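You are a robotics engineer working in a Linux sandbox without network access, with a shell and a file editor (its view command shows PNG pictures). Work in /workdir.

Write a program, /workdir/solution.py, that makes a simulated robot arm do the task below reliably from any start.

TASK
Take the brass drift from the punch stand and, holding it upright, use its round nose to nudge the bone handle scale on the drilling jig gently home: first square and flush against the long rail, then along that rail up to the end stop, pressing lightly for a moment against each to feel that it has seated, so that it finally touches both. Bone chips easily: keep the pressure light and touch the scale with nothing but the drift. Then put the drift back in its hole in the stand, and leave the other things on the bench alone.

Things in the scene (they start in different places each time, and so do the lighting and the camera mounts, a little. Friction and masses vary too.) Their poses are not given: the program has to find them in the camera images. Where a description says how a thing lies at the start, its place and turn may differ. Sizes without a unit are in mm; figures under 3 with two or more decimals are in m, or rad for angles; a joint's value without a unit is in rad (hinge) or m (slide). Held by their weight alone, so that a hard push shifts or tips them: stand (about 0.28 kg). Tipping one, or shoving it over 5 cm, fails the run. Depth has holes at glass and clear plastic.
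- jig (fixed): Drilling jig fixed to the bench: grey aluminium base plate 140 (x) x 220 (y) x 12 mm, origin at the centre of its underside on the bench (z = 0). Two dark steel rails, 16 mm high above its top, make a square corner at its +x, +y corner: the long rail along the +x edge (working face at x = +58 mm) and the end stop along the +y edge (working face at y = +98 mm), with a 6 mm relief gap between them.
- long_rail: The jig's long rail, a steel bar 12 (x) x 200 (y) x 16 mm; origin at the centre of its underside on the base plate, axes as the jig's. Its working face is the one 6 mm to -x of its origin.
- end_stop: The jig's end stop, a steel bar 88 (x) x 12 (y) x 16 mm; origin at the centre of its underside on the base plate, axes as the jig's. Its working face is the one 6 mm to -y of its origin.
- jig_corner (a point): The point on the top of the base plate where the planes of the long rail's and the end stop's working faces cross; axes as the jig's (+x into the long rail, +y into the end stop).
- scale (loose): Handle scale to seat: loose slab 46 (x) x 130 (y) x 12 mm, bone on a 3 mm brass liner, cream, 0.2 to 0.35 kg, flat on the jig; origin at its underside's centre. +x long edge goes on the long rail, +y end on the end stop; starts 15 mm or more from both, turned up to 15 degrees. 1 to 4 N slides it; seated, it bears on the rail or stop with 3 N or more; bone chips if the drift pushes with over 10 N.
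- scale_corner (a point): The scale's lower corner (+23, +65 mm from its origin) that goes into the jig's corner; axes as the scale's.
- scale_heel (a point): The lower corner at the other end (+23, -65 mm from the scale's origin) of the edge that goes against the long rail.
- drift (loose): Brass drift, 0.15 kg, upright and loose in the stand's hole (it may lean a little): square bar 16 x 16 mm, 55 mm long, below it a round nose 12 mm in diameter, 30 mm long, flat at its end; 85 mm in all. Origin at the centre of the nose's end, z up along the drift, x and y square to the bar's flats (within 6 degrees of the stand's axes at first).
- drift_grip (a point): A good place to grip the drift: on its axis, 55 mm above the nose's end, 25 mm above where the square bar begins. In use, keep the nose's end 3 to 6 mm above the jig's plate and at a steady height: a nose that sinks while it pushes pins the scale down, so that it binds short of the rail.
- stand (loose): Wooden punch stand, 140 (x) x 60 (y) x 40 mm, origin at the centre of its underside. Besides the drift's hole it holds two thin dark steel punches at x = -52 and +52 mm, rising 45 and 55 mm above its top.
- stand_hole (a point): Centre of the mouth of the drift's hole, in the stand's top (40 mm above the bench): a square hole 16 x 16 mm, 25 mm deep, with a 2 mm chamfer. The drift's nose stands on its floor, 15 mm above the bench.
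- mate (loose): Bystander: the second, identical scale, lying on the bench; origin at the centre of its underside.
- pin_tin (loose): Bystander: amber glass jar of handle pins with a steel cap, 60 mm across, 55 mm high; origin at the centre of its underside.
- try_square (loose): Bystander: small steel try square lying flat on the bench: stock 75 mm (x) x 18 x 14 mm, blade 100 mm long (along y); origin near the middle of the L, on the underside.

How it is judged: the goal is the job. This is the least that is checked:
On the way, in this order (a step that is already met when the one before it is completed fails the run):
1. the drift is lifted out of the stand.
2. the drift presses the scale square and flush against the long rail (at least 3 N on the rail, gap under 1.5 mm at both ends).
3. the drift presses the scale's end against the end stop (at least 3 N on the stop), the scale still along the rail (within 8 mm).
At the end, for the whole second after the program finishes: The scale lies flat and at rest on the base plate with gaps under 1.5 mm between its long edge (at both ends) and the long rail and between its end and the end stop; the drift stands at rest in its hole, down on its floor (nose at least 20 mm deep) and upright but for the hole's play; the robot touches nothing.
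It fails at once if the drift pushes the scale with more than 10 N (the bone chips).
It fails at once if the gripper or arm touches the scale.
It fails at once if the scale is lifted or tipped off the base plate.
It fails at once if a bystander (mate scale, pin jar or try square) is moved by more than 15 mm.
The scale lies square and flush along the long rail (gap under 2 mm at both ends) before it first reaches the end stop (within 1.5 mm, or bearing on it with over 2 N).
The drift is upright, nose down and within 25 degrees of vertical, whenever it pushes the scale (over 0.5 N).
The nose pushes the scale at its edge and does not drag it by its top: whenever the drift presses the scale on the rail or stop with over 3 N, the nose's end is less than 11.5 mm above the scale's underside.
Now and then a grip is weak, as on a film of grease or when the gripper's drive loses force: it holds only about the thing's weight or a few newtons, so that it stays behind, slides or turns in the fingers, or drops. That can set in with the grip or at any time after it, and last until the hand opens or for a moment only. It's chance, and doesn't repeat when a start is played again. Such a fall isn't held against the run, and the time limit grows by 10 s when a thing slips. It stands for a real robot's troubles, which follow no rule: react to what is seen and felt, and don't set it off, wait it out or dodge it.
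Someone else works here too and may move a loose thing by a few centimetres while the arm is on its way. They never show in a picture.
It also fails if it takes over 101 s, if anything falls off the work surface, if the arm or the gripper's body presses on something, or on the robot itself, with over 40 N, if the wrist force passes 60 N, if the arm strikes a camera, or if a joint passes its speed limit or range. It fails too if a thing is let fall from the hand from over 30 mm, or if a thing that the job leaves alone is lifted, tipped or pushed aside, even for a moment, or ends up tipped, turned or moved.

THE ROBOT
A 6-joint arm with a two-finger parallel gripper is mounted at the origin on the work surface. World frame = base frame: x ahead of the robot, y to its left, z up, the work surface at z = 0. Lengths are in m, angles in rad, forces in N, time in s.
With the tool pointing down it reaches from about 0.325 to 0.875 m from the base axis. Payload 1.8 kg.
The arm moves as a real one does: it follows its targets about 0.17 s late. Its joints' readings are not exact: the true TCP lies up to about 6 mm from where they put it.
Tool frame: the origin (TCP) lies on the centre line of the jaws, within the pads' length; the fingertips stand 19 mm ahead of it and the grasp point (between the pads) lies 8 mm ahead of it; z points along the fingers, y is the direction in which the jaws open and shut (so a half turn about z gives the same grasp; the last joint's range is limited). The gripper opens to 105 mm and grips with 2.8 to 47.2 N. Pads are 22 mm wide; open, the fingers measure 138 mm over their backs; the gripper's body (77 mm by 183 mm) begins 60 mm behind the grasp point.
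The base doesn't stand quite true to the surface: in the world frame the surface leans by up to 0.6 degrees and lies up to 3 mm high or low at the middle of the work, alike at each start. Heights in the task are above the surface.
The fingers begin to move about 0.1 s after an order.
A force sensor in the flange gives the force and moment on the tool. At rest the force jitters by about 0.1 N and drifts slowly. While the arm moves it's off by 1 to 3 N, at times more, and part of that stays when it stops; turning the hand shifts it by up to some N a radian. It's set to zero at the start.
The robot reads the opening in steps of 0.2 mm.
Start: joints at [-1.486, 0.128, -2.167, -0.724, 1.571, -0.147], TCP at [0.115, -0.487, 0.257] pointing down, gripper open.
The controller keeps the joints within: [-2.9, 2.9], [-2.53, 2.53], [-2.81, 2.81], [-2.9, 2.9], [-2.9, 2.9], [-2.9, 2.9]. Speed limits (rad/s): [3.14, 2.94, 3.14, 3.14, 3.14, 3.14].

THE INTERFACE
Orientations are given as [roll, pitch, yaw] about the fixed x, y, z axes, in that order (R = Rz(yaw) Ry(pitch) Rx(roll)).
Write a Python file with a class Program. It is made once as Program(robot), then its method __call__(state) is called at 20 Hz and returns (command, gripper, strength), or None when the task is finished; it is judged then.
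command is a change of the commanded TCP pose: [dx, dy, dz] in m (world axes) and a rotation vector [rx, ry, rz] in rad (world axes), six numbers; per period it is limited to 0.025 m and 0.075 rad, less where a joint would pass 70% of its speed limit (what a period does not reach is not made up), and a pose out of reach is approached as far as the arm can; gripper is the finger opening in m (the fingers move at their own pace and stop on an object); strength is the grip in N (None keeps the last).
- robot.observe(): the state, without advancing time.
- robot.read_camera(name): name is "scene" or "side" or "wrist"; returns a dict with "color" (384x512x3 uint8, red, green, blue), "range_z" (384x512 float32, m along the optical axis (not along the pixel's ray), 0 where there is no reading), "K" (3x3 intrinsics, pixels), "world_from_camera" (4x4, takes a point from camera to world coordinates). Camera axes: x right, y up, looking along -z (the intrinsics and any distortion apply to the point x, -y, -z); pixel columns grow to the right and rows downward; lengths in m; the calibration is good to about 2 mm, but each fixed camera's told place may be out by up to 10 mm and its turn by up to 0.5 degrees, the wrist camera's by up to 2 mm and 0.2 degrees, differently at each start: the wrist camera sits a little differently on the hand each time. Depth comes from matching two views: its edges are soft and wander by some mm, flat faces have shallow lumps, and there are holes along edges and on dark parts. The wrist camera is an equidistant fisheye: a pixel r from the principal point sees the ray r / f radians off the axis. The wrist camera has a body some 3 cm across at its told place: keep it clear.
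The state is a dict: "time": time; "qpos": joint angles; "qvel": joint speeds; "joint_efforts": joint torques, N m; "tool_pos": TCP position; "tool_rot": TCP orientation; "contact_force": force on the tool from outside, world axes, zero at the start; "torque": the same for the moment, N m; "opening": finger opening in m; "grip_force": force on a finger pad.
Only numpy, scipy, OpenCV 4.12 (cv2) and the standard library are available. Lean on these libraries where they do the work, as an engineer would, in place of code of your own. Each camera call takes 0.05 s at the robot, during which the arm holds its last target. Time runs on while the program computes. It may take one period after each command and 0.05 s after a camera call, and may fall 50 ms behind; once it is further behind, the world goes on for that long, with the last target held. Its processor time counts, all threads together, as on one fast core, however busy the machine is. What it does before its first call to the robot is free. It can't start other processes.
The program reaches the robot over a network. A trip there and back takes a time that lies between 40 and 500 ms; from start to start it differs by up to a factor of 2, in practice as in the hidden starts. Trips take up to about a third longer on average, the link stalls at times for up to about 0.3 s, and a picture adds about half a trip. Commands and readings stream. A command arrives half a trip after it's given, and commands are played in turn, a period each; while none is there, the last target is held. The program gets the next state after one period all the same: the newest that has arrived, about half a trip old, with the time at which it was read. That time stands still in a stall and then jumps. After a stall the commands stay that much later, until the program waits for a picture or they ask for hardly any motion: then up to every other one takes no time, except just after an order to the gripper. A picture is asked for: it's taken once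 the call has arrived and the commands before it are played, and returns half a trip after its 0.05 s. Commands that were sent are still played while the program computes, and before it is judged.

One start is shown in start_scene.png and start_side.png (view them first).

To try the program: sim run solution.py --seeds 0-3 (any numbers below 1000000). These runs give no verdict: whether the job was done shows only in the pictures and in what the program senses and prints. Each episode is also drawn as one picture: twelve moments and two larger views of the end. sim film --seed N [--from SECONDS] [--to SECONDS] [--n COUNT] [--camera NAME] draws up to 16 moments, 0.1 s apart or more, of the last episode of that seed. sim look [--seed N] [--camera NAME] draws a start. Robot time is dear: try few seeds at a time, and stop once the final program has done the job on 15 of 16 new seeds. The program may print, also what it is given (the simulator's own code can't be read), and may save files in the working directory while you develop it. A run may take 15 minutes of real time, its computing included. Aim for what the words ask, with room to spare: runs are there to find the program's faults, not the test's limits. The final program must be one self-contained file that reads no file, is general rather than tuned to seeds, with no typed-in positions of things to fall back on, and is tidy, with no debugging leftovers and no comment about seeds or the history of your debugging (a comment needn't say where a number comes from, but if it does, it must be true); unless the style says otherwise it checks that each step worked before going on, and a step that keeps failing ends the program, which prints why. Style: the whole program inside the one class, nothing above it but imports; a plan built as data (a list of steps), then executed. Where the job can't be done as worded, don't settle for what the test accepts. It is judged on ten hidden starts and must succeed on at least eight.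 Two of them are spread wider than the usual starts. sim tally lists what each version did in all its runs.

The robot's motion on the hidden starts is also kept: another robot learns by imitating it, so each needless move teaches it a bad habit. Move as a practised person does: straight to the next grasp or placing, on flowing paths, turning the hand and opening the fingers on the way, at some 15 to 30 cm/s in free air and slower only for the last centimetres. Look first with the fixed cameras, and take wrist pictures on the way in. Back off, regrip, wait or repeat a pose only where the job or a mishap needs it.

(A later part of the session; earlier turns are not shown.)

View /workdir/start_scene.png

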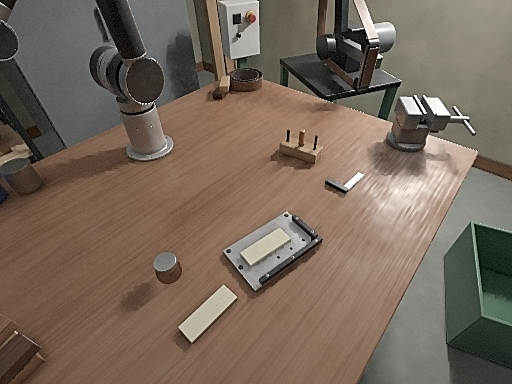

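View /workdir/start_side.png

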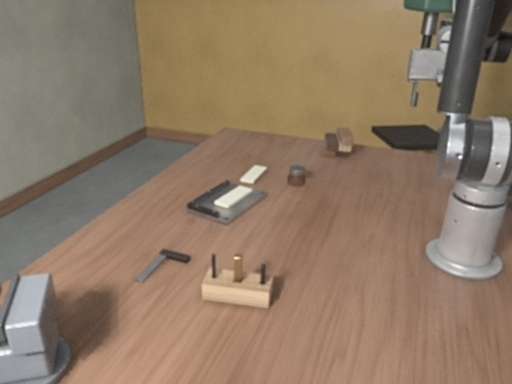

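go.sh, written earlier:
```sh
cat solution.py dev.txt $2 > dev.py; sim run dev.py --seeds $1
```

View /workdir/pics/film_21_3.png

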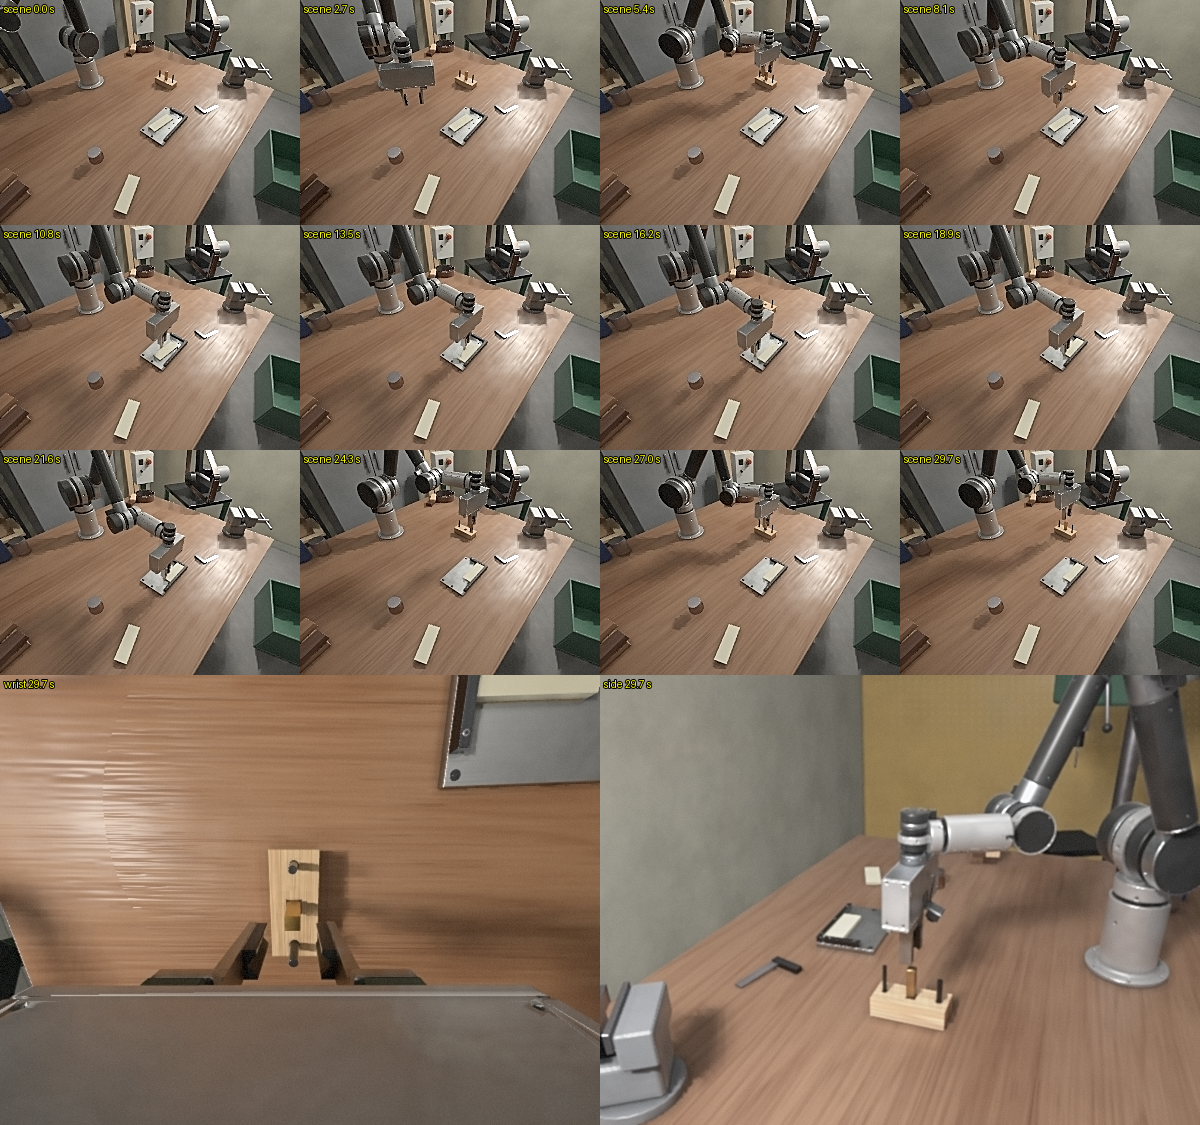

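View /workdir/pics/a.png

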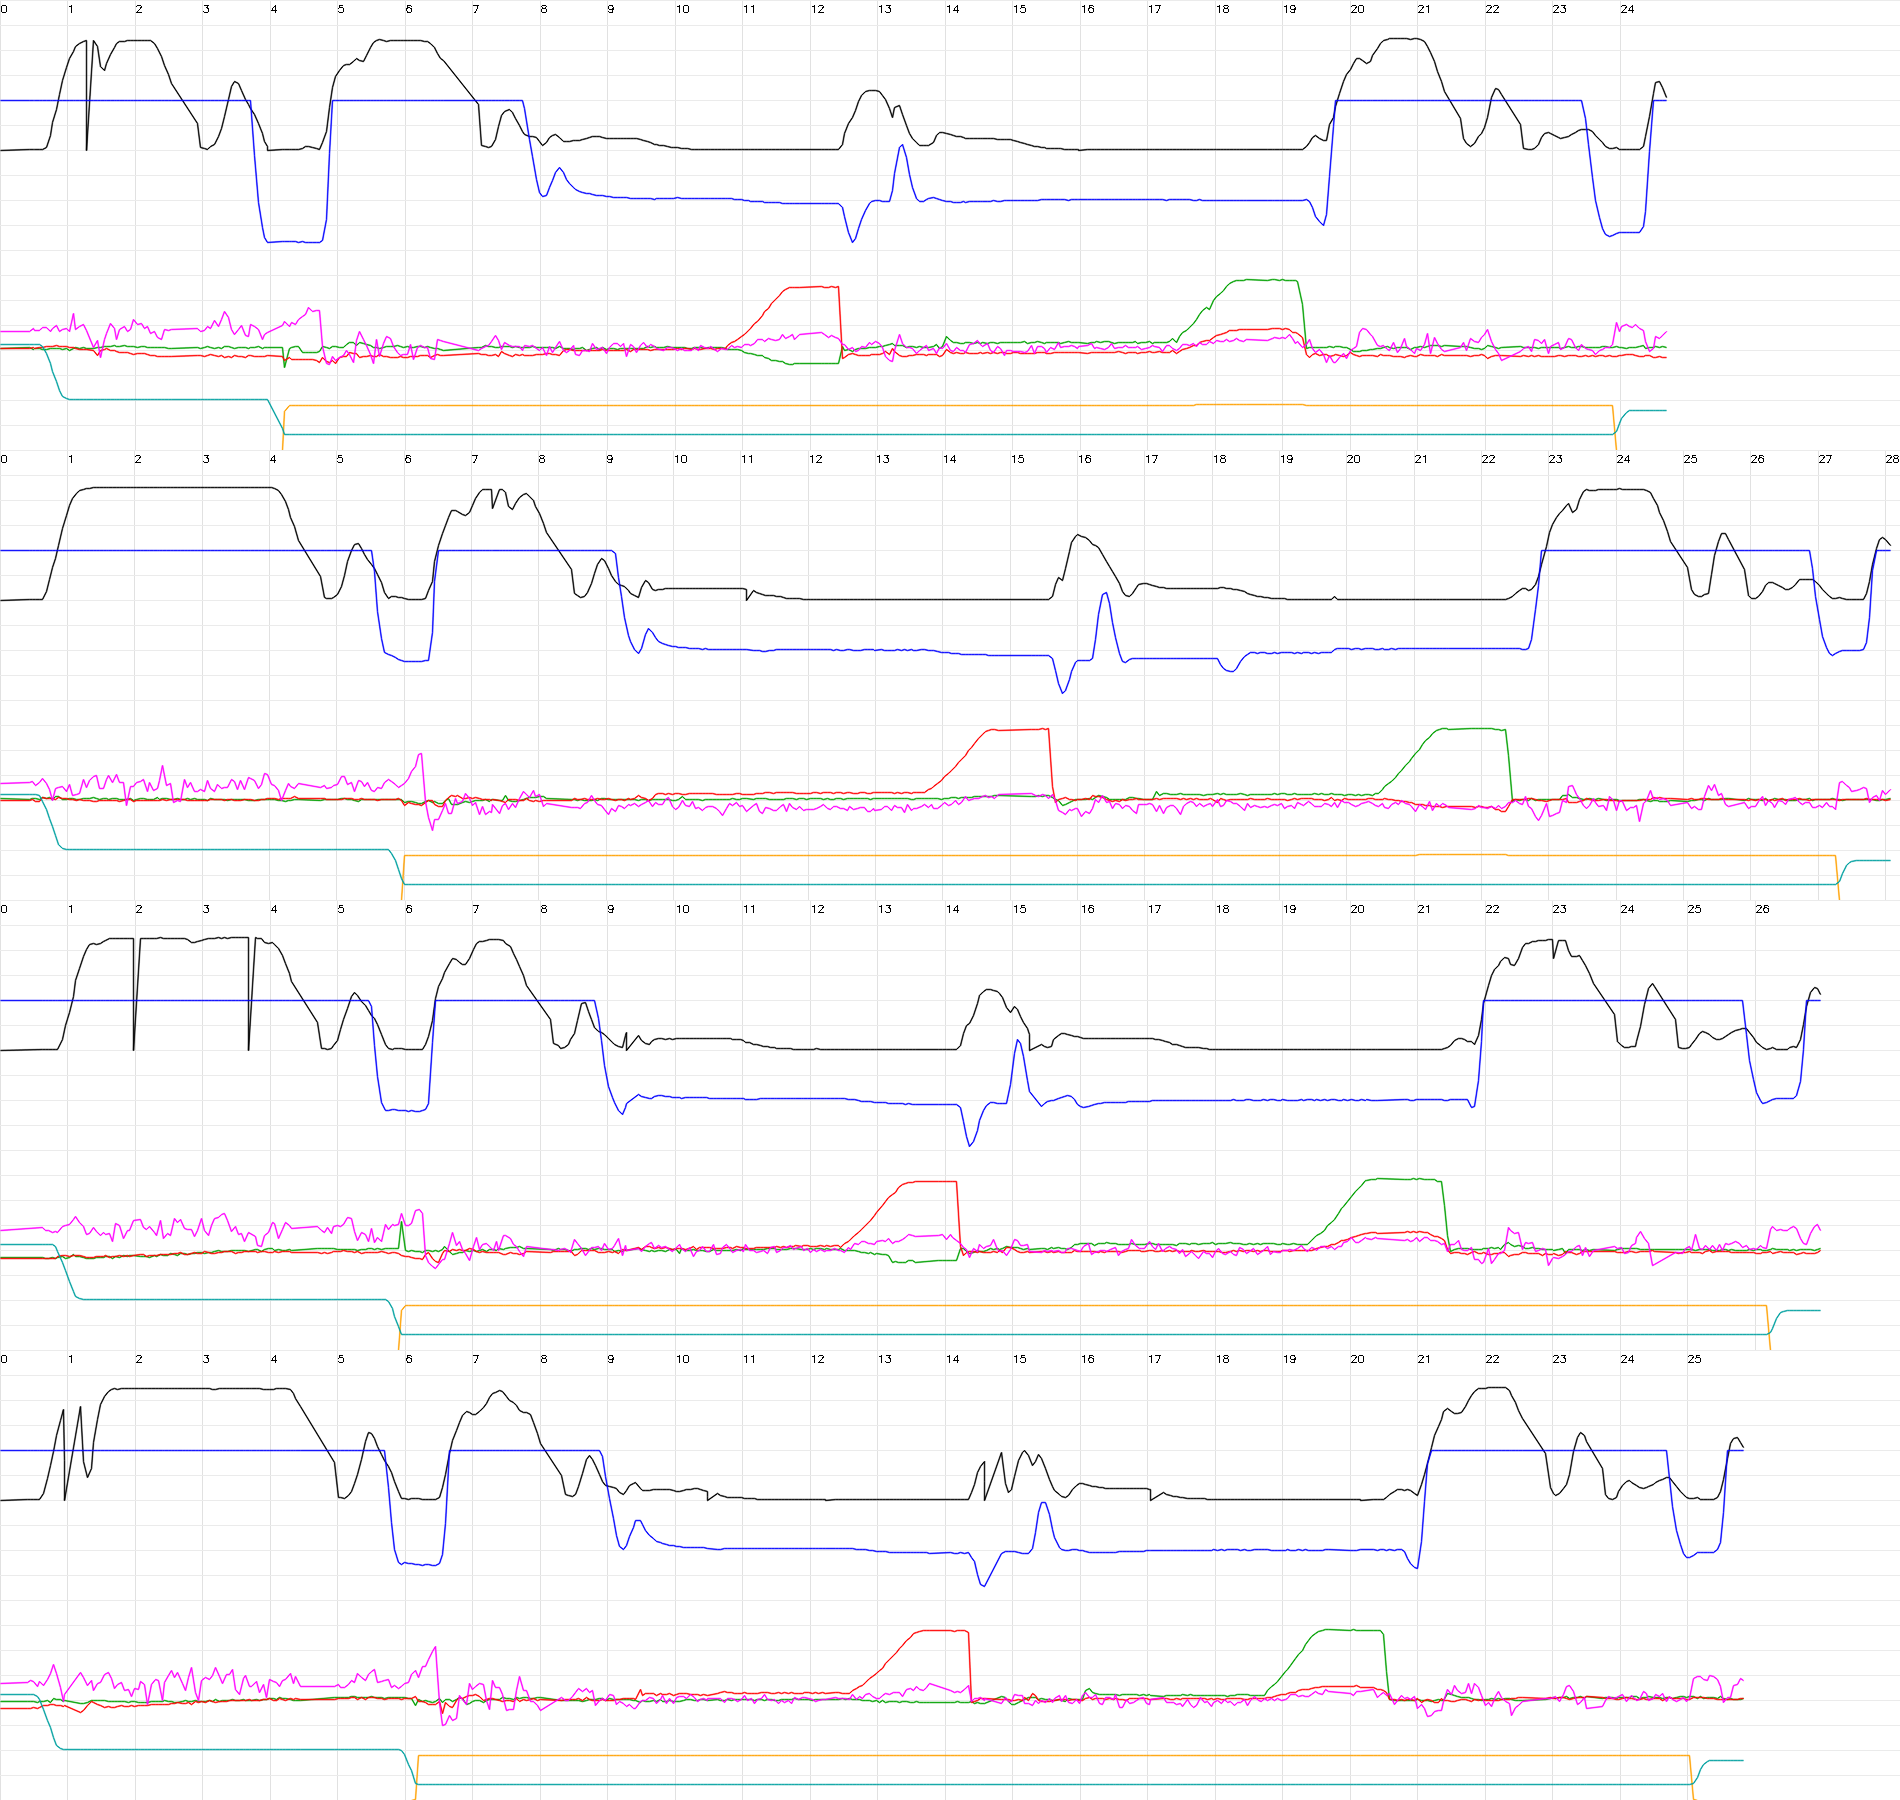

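```bash
cd /workdir; sed -i '/self.note("lag"/d' solution.py; rm data/cap1[01].pkl data/f1*; sh go.sh 7-14 | grep -v -e drawn
```

```text
seed 7: ran (28.52 s, 0.42 s of it while the program computed)
  peaks (forces smoothed over 0.04 s; joint_speed as a share of its limit): {'wrist_N': 5.66, 'joint_speed': 0.27}
  printed:
      2.9 drift [ 0.001  -0.001   0.0018] 0.9952
      7.1 hand (array([-0.0007, -0.0004,  0.0676]), np.float64(0.01866332675715799)) 0.0157 45.0
      14.1 press rail -0.0022 5.533 0.501 5.5958
      14.3 hand (array([-0.0011, -0.0002,  0.0675]), np.float64(0.011524543613573841)) 0.0157 45.0
      14.3 gaps 0.0002 0.0298 [ 0.035   0.0032 -0.0026] [0.0077 0.0019 0.0166]
      20.4 press stop -0.0013 5.4999 0.2582 5.5809
      20.6 hand (array([-0.0016, -0.0004,  0.0675]), np.float64(0.00664634510790429)) 0.0157 45.0478
      20.6 gaps 0.0002 -0.0001 [0.035  0.0331 0.0019] [ 0.0257 -0.0375  0.0169]
      23.8 hand (array([-0.0015, -0.0004,  0.0675]), np.float64(0.0043759637331511145)) 0.0157 45.0
      23.8 mouth [ 0.0006 -0.0001  0.0697] [ 0.5393 -0.3556 -0.1723]
      24.7 hand (array([-0.0014, -0.0004,  0.0676]), np.float64(0.00632835838184221)) 0.0157 45.0
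      24.7 mouth [-0.0003  0.0002  0.0118] [ 0.5396 -0.3558 -0.1683]
      27.1 end 423 0.0998 [ 0.0015 -0.0017]
    Done: the scale is seated and the drift is back in the stand.
    saved data/r22135771.pkl
seed 8: ran (36.98 s, 0.81 s of it while the program computed)
  peaks (forces smoothed over 0.04 s; joint_speed as a share of its limit): {'wrist_N': 5.34, 'joint_speed': 0.32}
  printed:
      4.3 drift [ 0.0003 -0.0016  0.0117] 0.9992
      7.8 hand (array([-0.0015, -0.0006,  0.0645]), np.float64(-0.013917711928253857)) 0.0159 44.9943
      13.3 press rail -0.0007 5.3236 0.3786 5.3283
      13.5 hand (array([-0.0027, -0.0006,  0.0645]), np.float64(-0.034006282288054156)) 0.0159 44.9096
      13.5 gaps 0.0041 0.0438 [ 0.033  -0.0108 -0.0323] [ 0.005  -0.0117  0.0168]
    14.0 s, seat on rail: the scale is 4.1 mm off the rail
      15.7 hand (array([-0.0018, -0.0006,  0.0646]), np.float64(-0.017265837874189584)) 0.0159 44.994
      20.2 press rail -0.0009 5.3631 0.1201 5.3631
      20.4 hand (array([-0.0031, -0.0006,  0.0644]), np.float64(-0.04208983002439206)) 0.0159 44.9097
      20.4 gaps 0.0043 0.0438 [ 0.0329 -0.0108 -0.0347] [ 0.0046 -0.0114  0.0169]
    21.1 s, seat on rail: the scale is 4.3 mm off the rail
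      22.8 hand (array([-0.0015, -0.0006,  0.0645]), np.float64(-0.014813378697677742)) 0.0159 44.9943
      27.6 press rail -0.0013 5.3187 0.0427 5.3631
      27.9 hand (array([-0.0034, -0.0006,  0.0645]), np.float64(-0.044323383175529134)) 0.0159 44.8972
      27.9 gaps 0.0048 0.0438 [ 0.0327 -0.0108 -0.0386] [ 0.0044 -0.0113  0.0168]
    28.4 s, seat on rail: the scale is 4.8 mm off the rail
      30.1 hand (array([-0.0014, -0.0006,  0.0645]), np.float64(-0.012868781159261983)) 0.0159 44.9942
      34.8 press rail -0.0013 5.3813 0.0221 5.3813
      35.0 hand (array([-0.0033, -0.0006,  0.0645]), np.float64(-0.04276808000387937)) 0.0159 44.8988
      35.0 gaps 0.0047 0.0438 [ 0.0327 -0.0108 -0.0371] [ 0.0045 -0.0113  0.0168]
    35.5 s, seat on rail: the scale is 4.7 mm off the rail
    Stopping: 'seat on rail' failed 4 times.
    saved data/r22148105.pkl
seed 9: ran (28.13 s, 0.42 s of it while the program computed)
  peaks (forces smoothed over 0.04 s; joint_speed as a share of its limit): {'wrist_N': 5.93, 'joint_speed': 0.34}
  printed:
      4.4 drift [-0.0003 -0.0008 -0.0363] 1.0042
      7.9 hand (array([-0.0012,  0.001 ,  0.0648]), np.float64(-0.0040291259073406424)) 0.0157 44.932
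      14.2 press rail -0.0013 5.4886 0.3067 5.4886
      14.4 hand (array([-0.0032,  0.0012,  0.0647]), np.float64(-0.02803450515696134)) 0.0157 44.9324
      14.4 gaps 0.0001 0.0311 [0.0349 0.0019 0.0001] [ 0.0048 -0.0036  0.0169]
      20.1 press stop -0.0009 5.329 0.0956 5.5698
      20.4 hand (array([-0.0021,  0.001 ,  0.0648]), np.float64(-0.014839293047066587)) 0.0157 44.9661
      20.4 gaps 0.0006 0.0002 [0.0347 0.0328 0.0049] [ 0.0272 -0.0379  0.0172]
      23.3 hand (array([-0.0025,  0.001 ,  0.0648]), np.float64(-0.020452331701468474)) 0.0157 44.9324
      23.3 mouth [0.003  0.001  0.0715] [ 0.4958  0.2276 -0.343 ]
      24.2 hand (array([-0.0021,  0.001 ,  0.0647]), np.float64(-0.014720112403310814)) 0.0157 44.9322
      24.2 mouth [0.0001 0.0004 0.012 ] [ 0.4961  0.2271 -0.3429]
      26.7 end 470 0.0998 [ 0.0017 -0.0012]
    Done: the scale is seated and the drift is back in the stand.
    saved data/r22140028.pkl
seed 10: ran (26.86 s, 0.47 s of it while the program computed)
  peaks (forces smoothed over 0.04 s; joint_speed as a share of its limit): {'wrist_N': 5.97, 'joint_speed': 0.23}
  printed:
      2.5 drift [-0.0001  0.0005 -0.0485] 1.0028
      6.4 hand (array([-0.0013, -0.001 ,  0.0644]), np.float64(-0.003720256332132153)) 0.0157 44.9721
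      12.5 press rail -0.0004 5.5461 0.2524 5.5461
      12.7 hand (array([-0.0025, -0.001 ,  0.0643]), np.float64(-0.021412703973793884)) 0.0157 44.972
      12.7 gaps 0.0 0.053 [ 0.035  -0.02    0.0008] [ 0.0052 -0.0195  0.0165]
      19.1 press stop -0.0009 5.695 0.1737 5.695
      19.3 hand (array([-0.0018, -0.001 ,  0.0644]), np.float64(-0.009736233318142839)) 0.0157 45.009
      19.3 gaps 0.0003 -0.0034 [0.0348 0.0364 0.0015] [ 0.0268 -0.0382  0.0165]
      22.1 hand (array([-0.0017, -0.001 ,  0.0644]), np.float64(-0.008412461725693585)) 0.0157 44.9719
      22.1 mouth [ 0.0022 -0.0014  0.0693] [ 0.4042 -0.3423 -0.1252]
      23.0 hand (array([-0.0018, -0.001 ,  0.0644]), np.float64(-0.009934484913700336)) 0.0157 44.9723
      23.0 mouth [-0.0005  0.0004  0.0118] [ 0.4045 -0.3427 -0.1165]
      25.4 end 474 0.0998 [ 0.0019 -0.001 ]
    Done: the scale is seated and the drift is back in the stand.
    saved data/r22134858.pkl
seed 11: ran (26.57 s, 0.31 s of it while the program computed)
  peaks (forces smoothed over 0.04 s; joint_speed as a share of its limit): {'wrist_N': 5.91, 'joint_speed': 0.24}
  printed:
      3.1 drift [-0.0004 -0.0006  0.135 ] 1.0023
      6.8 hand (array([-0.0001,  0.0008,  0.0632]), np.float64(-0.005503631193605552)) 0.0157 44.9347
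      12.5 press rail -0.0007 5.5868 0.3215 5.5868
      12.7 hand (array([-0.0002,  0.0008,  0.0632]), np.float64(-0.007922536536338834)) 0.0157 44.934
      12.7 gaps -0.0001 0.0321 [0.0353 0.0009 0.0032] [0.0065 0.0039 0.0164]
      19.0 press stop -0.0015 5.7218 0.2124 5.7218
      19.3 hand (array([-0.0003,  0.0008,  0.0632]), np.float64(-0.00784178751634027)) 0.0157 44.9662
      19.3 gaps 0.0003 -0.0 [0.0349 0.033  0.003 ] [ 0.0263 -0.0378  0.0171]
      21.7 hand (array([0.0001, 0.0008, 0.0633]), np.float64(-0.0032725807247051754)) 0.0157 44.9346
      21.7 mouth [0.0011 0.0012 0.0702] [ 0.5989 -0.2952  0.0136]
      22.6 hand (array([-0.0001,  0.0008,  0.0633]), np.float64(-0.0074147818996769845)) 0.0157 44.9348
      22.6 mouth [-0.0002 -0.0009  0.0119] [ 0.5989 -0.2944  0.0123]
      25.1 end 411 0.0998 [ 0.0016 -0.0024]
    Done: the scale is seated and the drift is back in the stand.
    saved data/r22159590.pkl
seed 12: ran (27.36 s, 0.38 s of it while the program computed)
  peaks (forces smoothed over 0.04 s; joint_speed as a share of its limit): {'wrist_N': 5.89, 'joint_speed': 0.27}
  printed:
      2.6 drift [ 0.0003 -0.0013  0.0453] 1.0071
      7.2 hand (array([-0.0028,  0.    ,  0.0644]), np.float64(-0.01808181353750492)) 0.0157 44.9237
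      12.4 press rail -0.0002 5.5036 0.4274 5.5036
      12.7 hand (array([-0.0033,  0.0002,  0.0644]), np.float64(-0.026385511265052678)) 0.0157 44.9212
      12.7 gaps -0.0004 0.0501 [ 0.0357 -0.0171  0.0057] [ 0.0058 -0.0165  0.0165]
      19.1 press stop -0.0011 5.6643 0.0693 5.6643
      19.4 hand (array([-0.0029,  0.    ,  0.0644]), np.float64(-0.019670711155856915)) 0.0157 44.9618
      19.4 gaps 0.0006 0.0001 [0.0348 0.0329 0.0067] [ 0.0267 -0.0379  0.0169]
      22.7 hand (array([-0.003 , -0.0002,  0.0644]), np.float64(-0.020256909603020273)) 0.0157 44.9236
      22.7 mouth [0.0018 0.0003 0.069 ] [ 0.4292 -0.3526  0.0411]
      23.5 hand (array([-0.0028,  0.    ,  0.0644]), np.float64(-0.017459549949362173)) 0.0157 44.924
      23.5 mouth [ 0.0023 -0.0002  0.0119] [ 0.4272 -0.3526  0.0363]
      26.0 end 440 0.0998 [ 0.     -0.0014]
    Done: the scale is seated and the drift is back in the stand.
    saved data/r22156310.pkl
seed 13: ran (26.52 s, 0.46 s of it while the program computed)
  peaks (forces smoothed over 0.04 s; joint_speed as a share of its limit): {'wrist_N': 5.73, 'joint_speed': 0.26}
  printed:
      2.9 drift [-0.0005 -0.0004 -0.0322] 1.0071
      6.6 hand (array([-0.001 ,  0.0014,  0.0645]), np.float64(-0.006514339966571655)) 0.0157 44.8245
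      12.5 press rail -0.0007 5.7877 0.3329 5.7877
      12.6 hand (array([-0.0019,  0.0014,  0.0646]), np.float64(-0.020920406780870406)) 0.0157 44.8183
      12.6 gaps 0.0001 0.0353 [ 0.0349 -0.0023  0.0008] [0.0055 0.0035 0.0166]
      18.5 press stop -0.0007 5.4816 0.2072 5.5896
      18.7 hand (array([-0.0008,  0.0012,  0.0646]), np.float64(-0.005656816960720021)) 0.0157 44.8418
      18.7 gaps 0.0005 0.0003 [0.0346 0.0327 0.0022] [ 0.0273 -0.0381  0.017 ]
      21.8 hand (array([-0.001 ,  0.0012,  0.0645]), np.float64(-0.008048414490602132)) 0.0157 44.8244
      21.8 mouth [0.0017 0.0005 0.07  ] [ 0.5141 -0.2487  0.2555]
      22.7 hand (array([-0.0009,  0.0014,  0.0645]), np.float64(-0.0076191881025155775)) 0.0157 44.8244
      22.7 mouth [-0.0006 -0.0004  0.0118] [ 0.5148 -0.2485  0.2544]
      25.1 end 438 0.0998 [ 0.0008 -0.0006]
    Done: the scale is seated and the drift is back in the stand.
    saved data/r22161561.pkl
seed 14: ran (26.16 s, 0.34 s of it while the program computed)
  peaks (forces smoothed over 0.04 s; joint_speed as a share of its limit): {'wrist_N': 6.07, 'joint_speed': 0.22}
  printed:
      3.0 drift [-0.0006 -0.0006 -0.0315] 1.0077
      6.3 hand (array([-0.    ,  0.0008,  0.0647]), np.float64(0.002807434731029757)) 0.0157 44.9978
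      12.4 press rail -0.0018 5.5601 0.3867 5.5601
      12.6 hand (array([-0.0005,  0.0008,  0.0647]), np.float64(-0.005881150695099174)) 0.0157 44.9978
      12.6 gaps 0.0 0.0386 [ 0.0351 -0.0056  0.0016] [ 0.0069 -0.0071  0.0168]
      19.0 press stop -0.0012 5.5515 0.1048 5.5515
      19.2 hand (array([-0.    ,  0.0006,  0.0647]), np.float64(0.003387272125592882)) 0.0157 45.0423
      19.2 gaps 0.0004 0.0003 [0.0348 0.0327 0.002 ] [ 0.0264 -0.0376  0.0171]
      21.7 hand (array([0.0005, 0.0008, 0.0648]), np.float64(0.009510133081924376)) 0.0157 44.998
      21.7 mouth [ 0.0029 -0.0014  0.0694] [ 0.5257 -0.1769 -0.3478]
      22.5 hand (array([-0.0007,  0.0008,  0.0647]), np.float64(-0.005171410861972242)) 0.0157 44.9977
      22.5 mouth [-0.0013  0.0007  0.0119] [ 0.5258 -0.1772 -0.3462]
      24.8 end 456 0.0998 [ 0.002  -0.0015]
    Done: the scale is seated and the drift is back in the stand.
    saved data/r22169397.pkl
8 run
```

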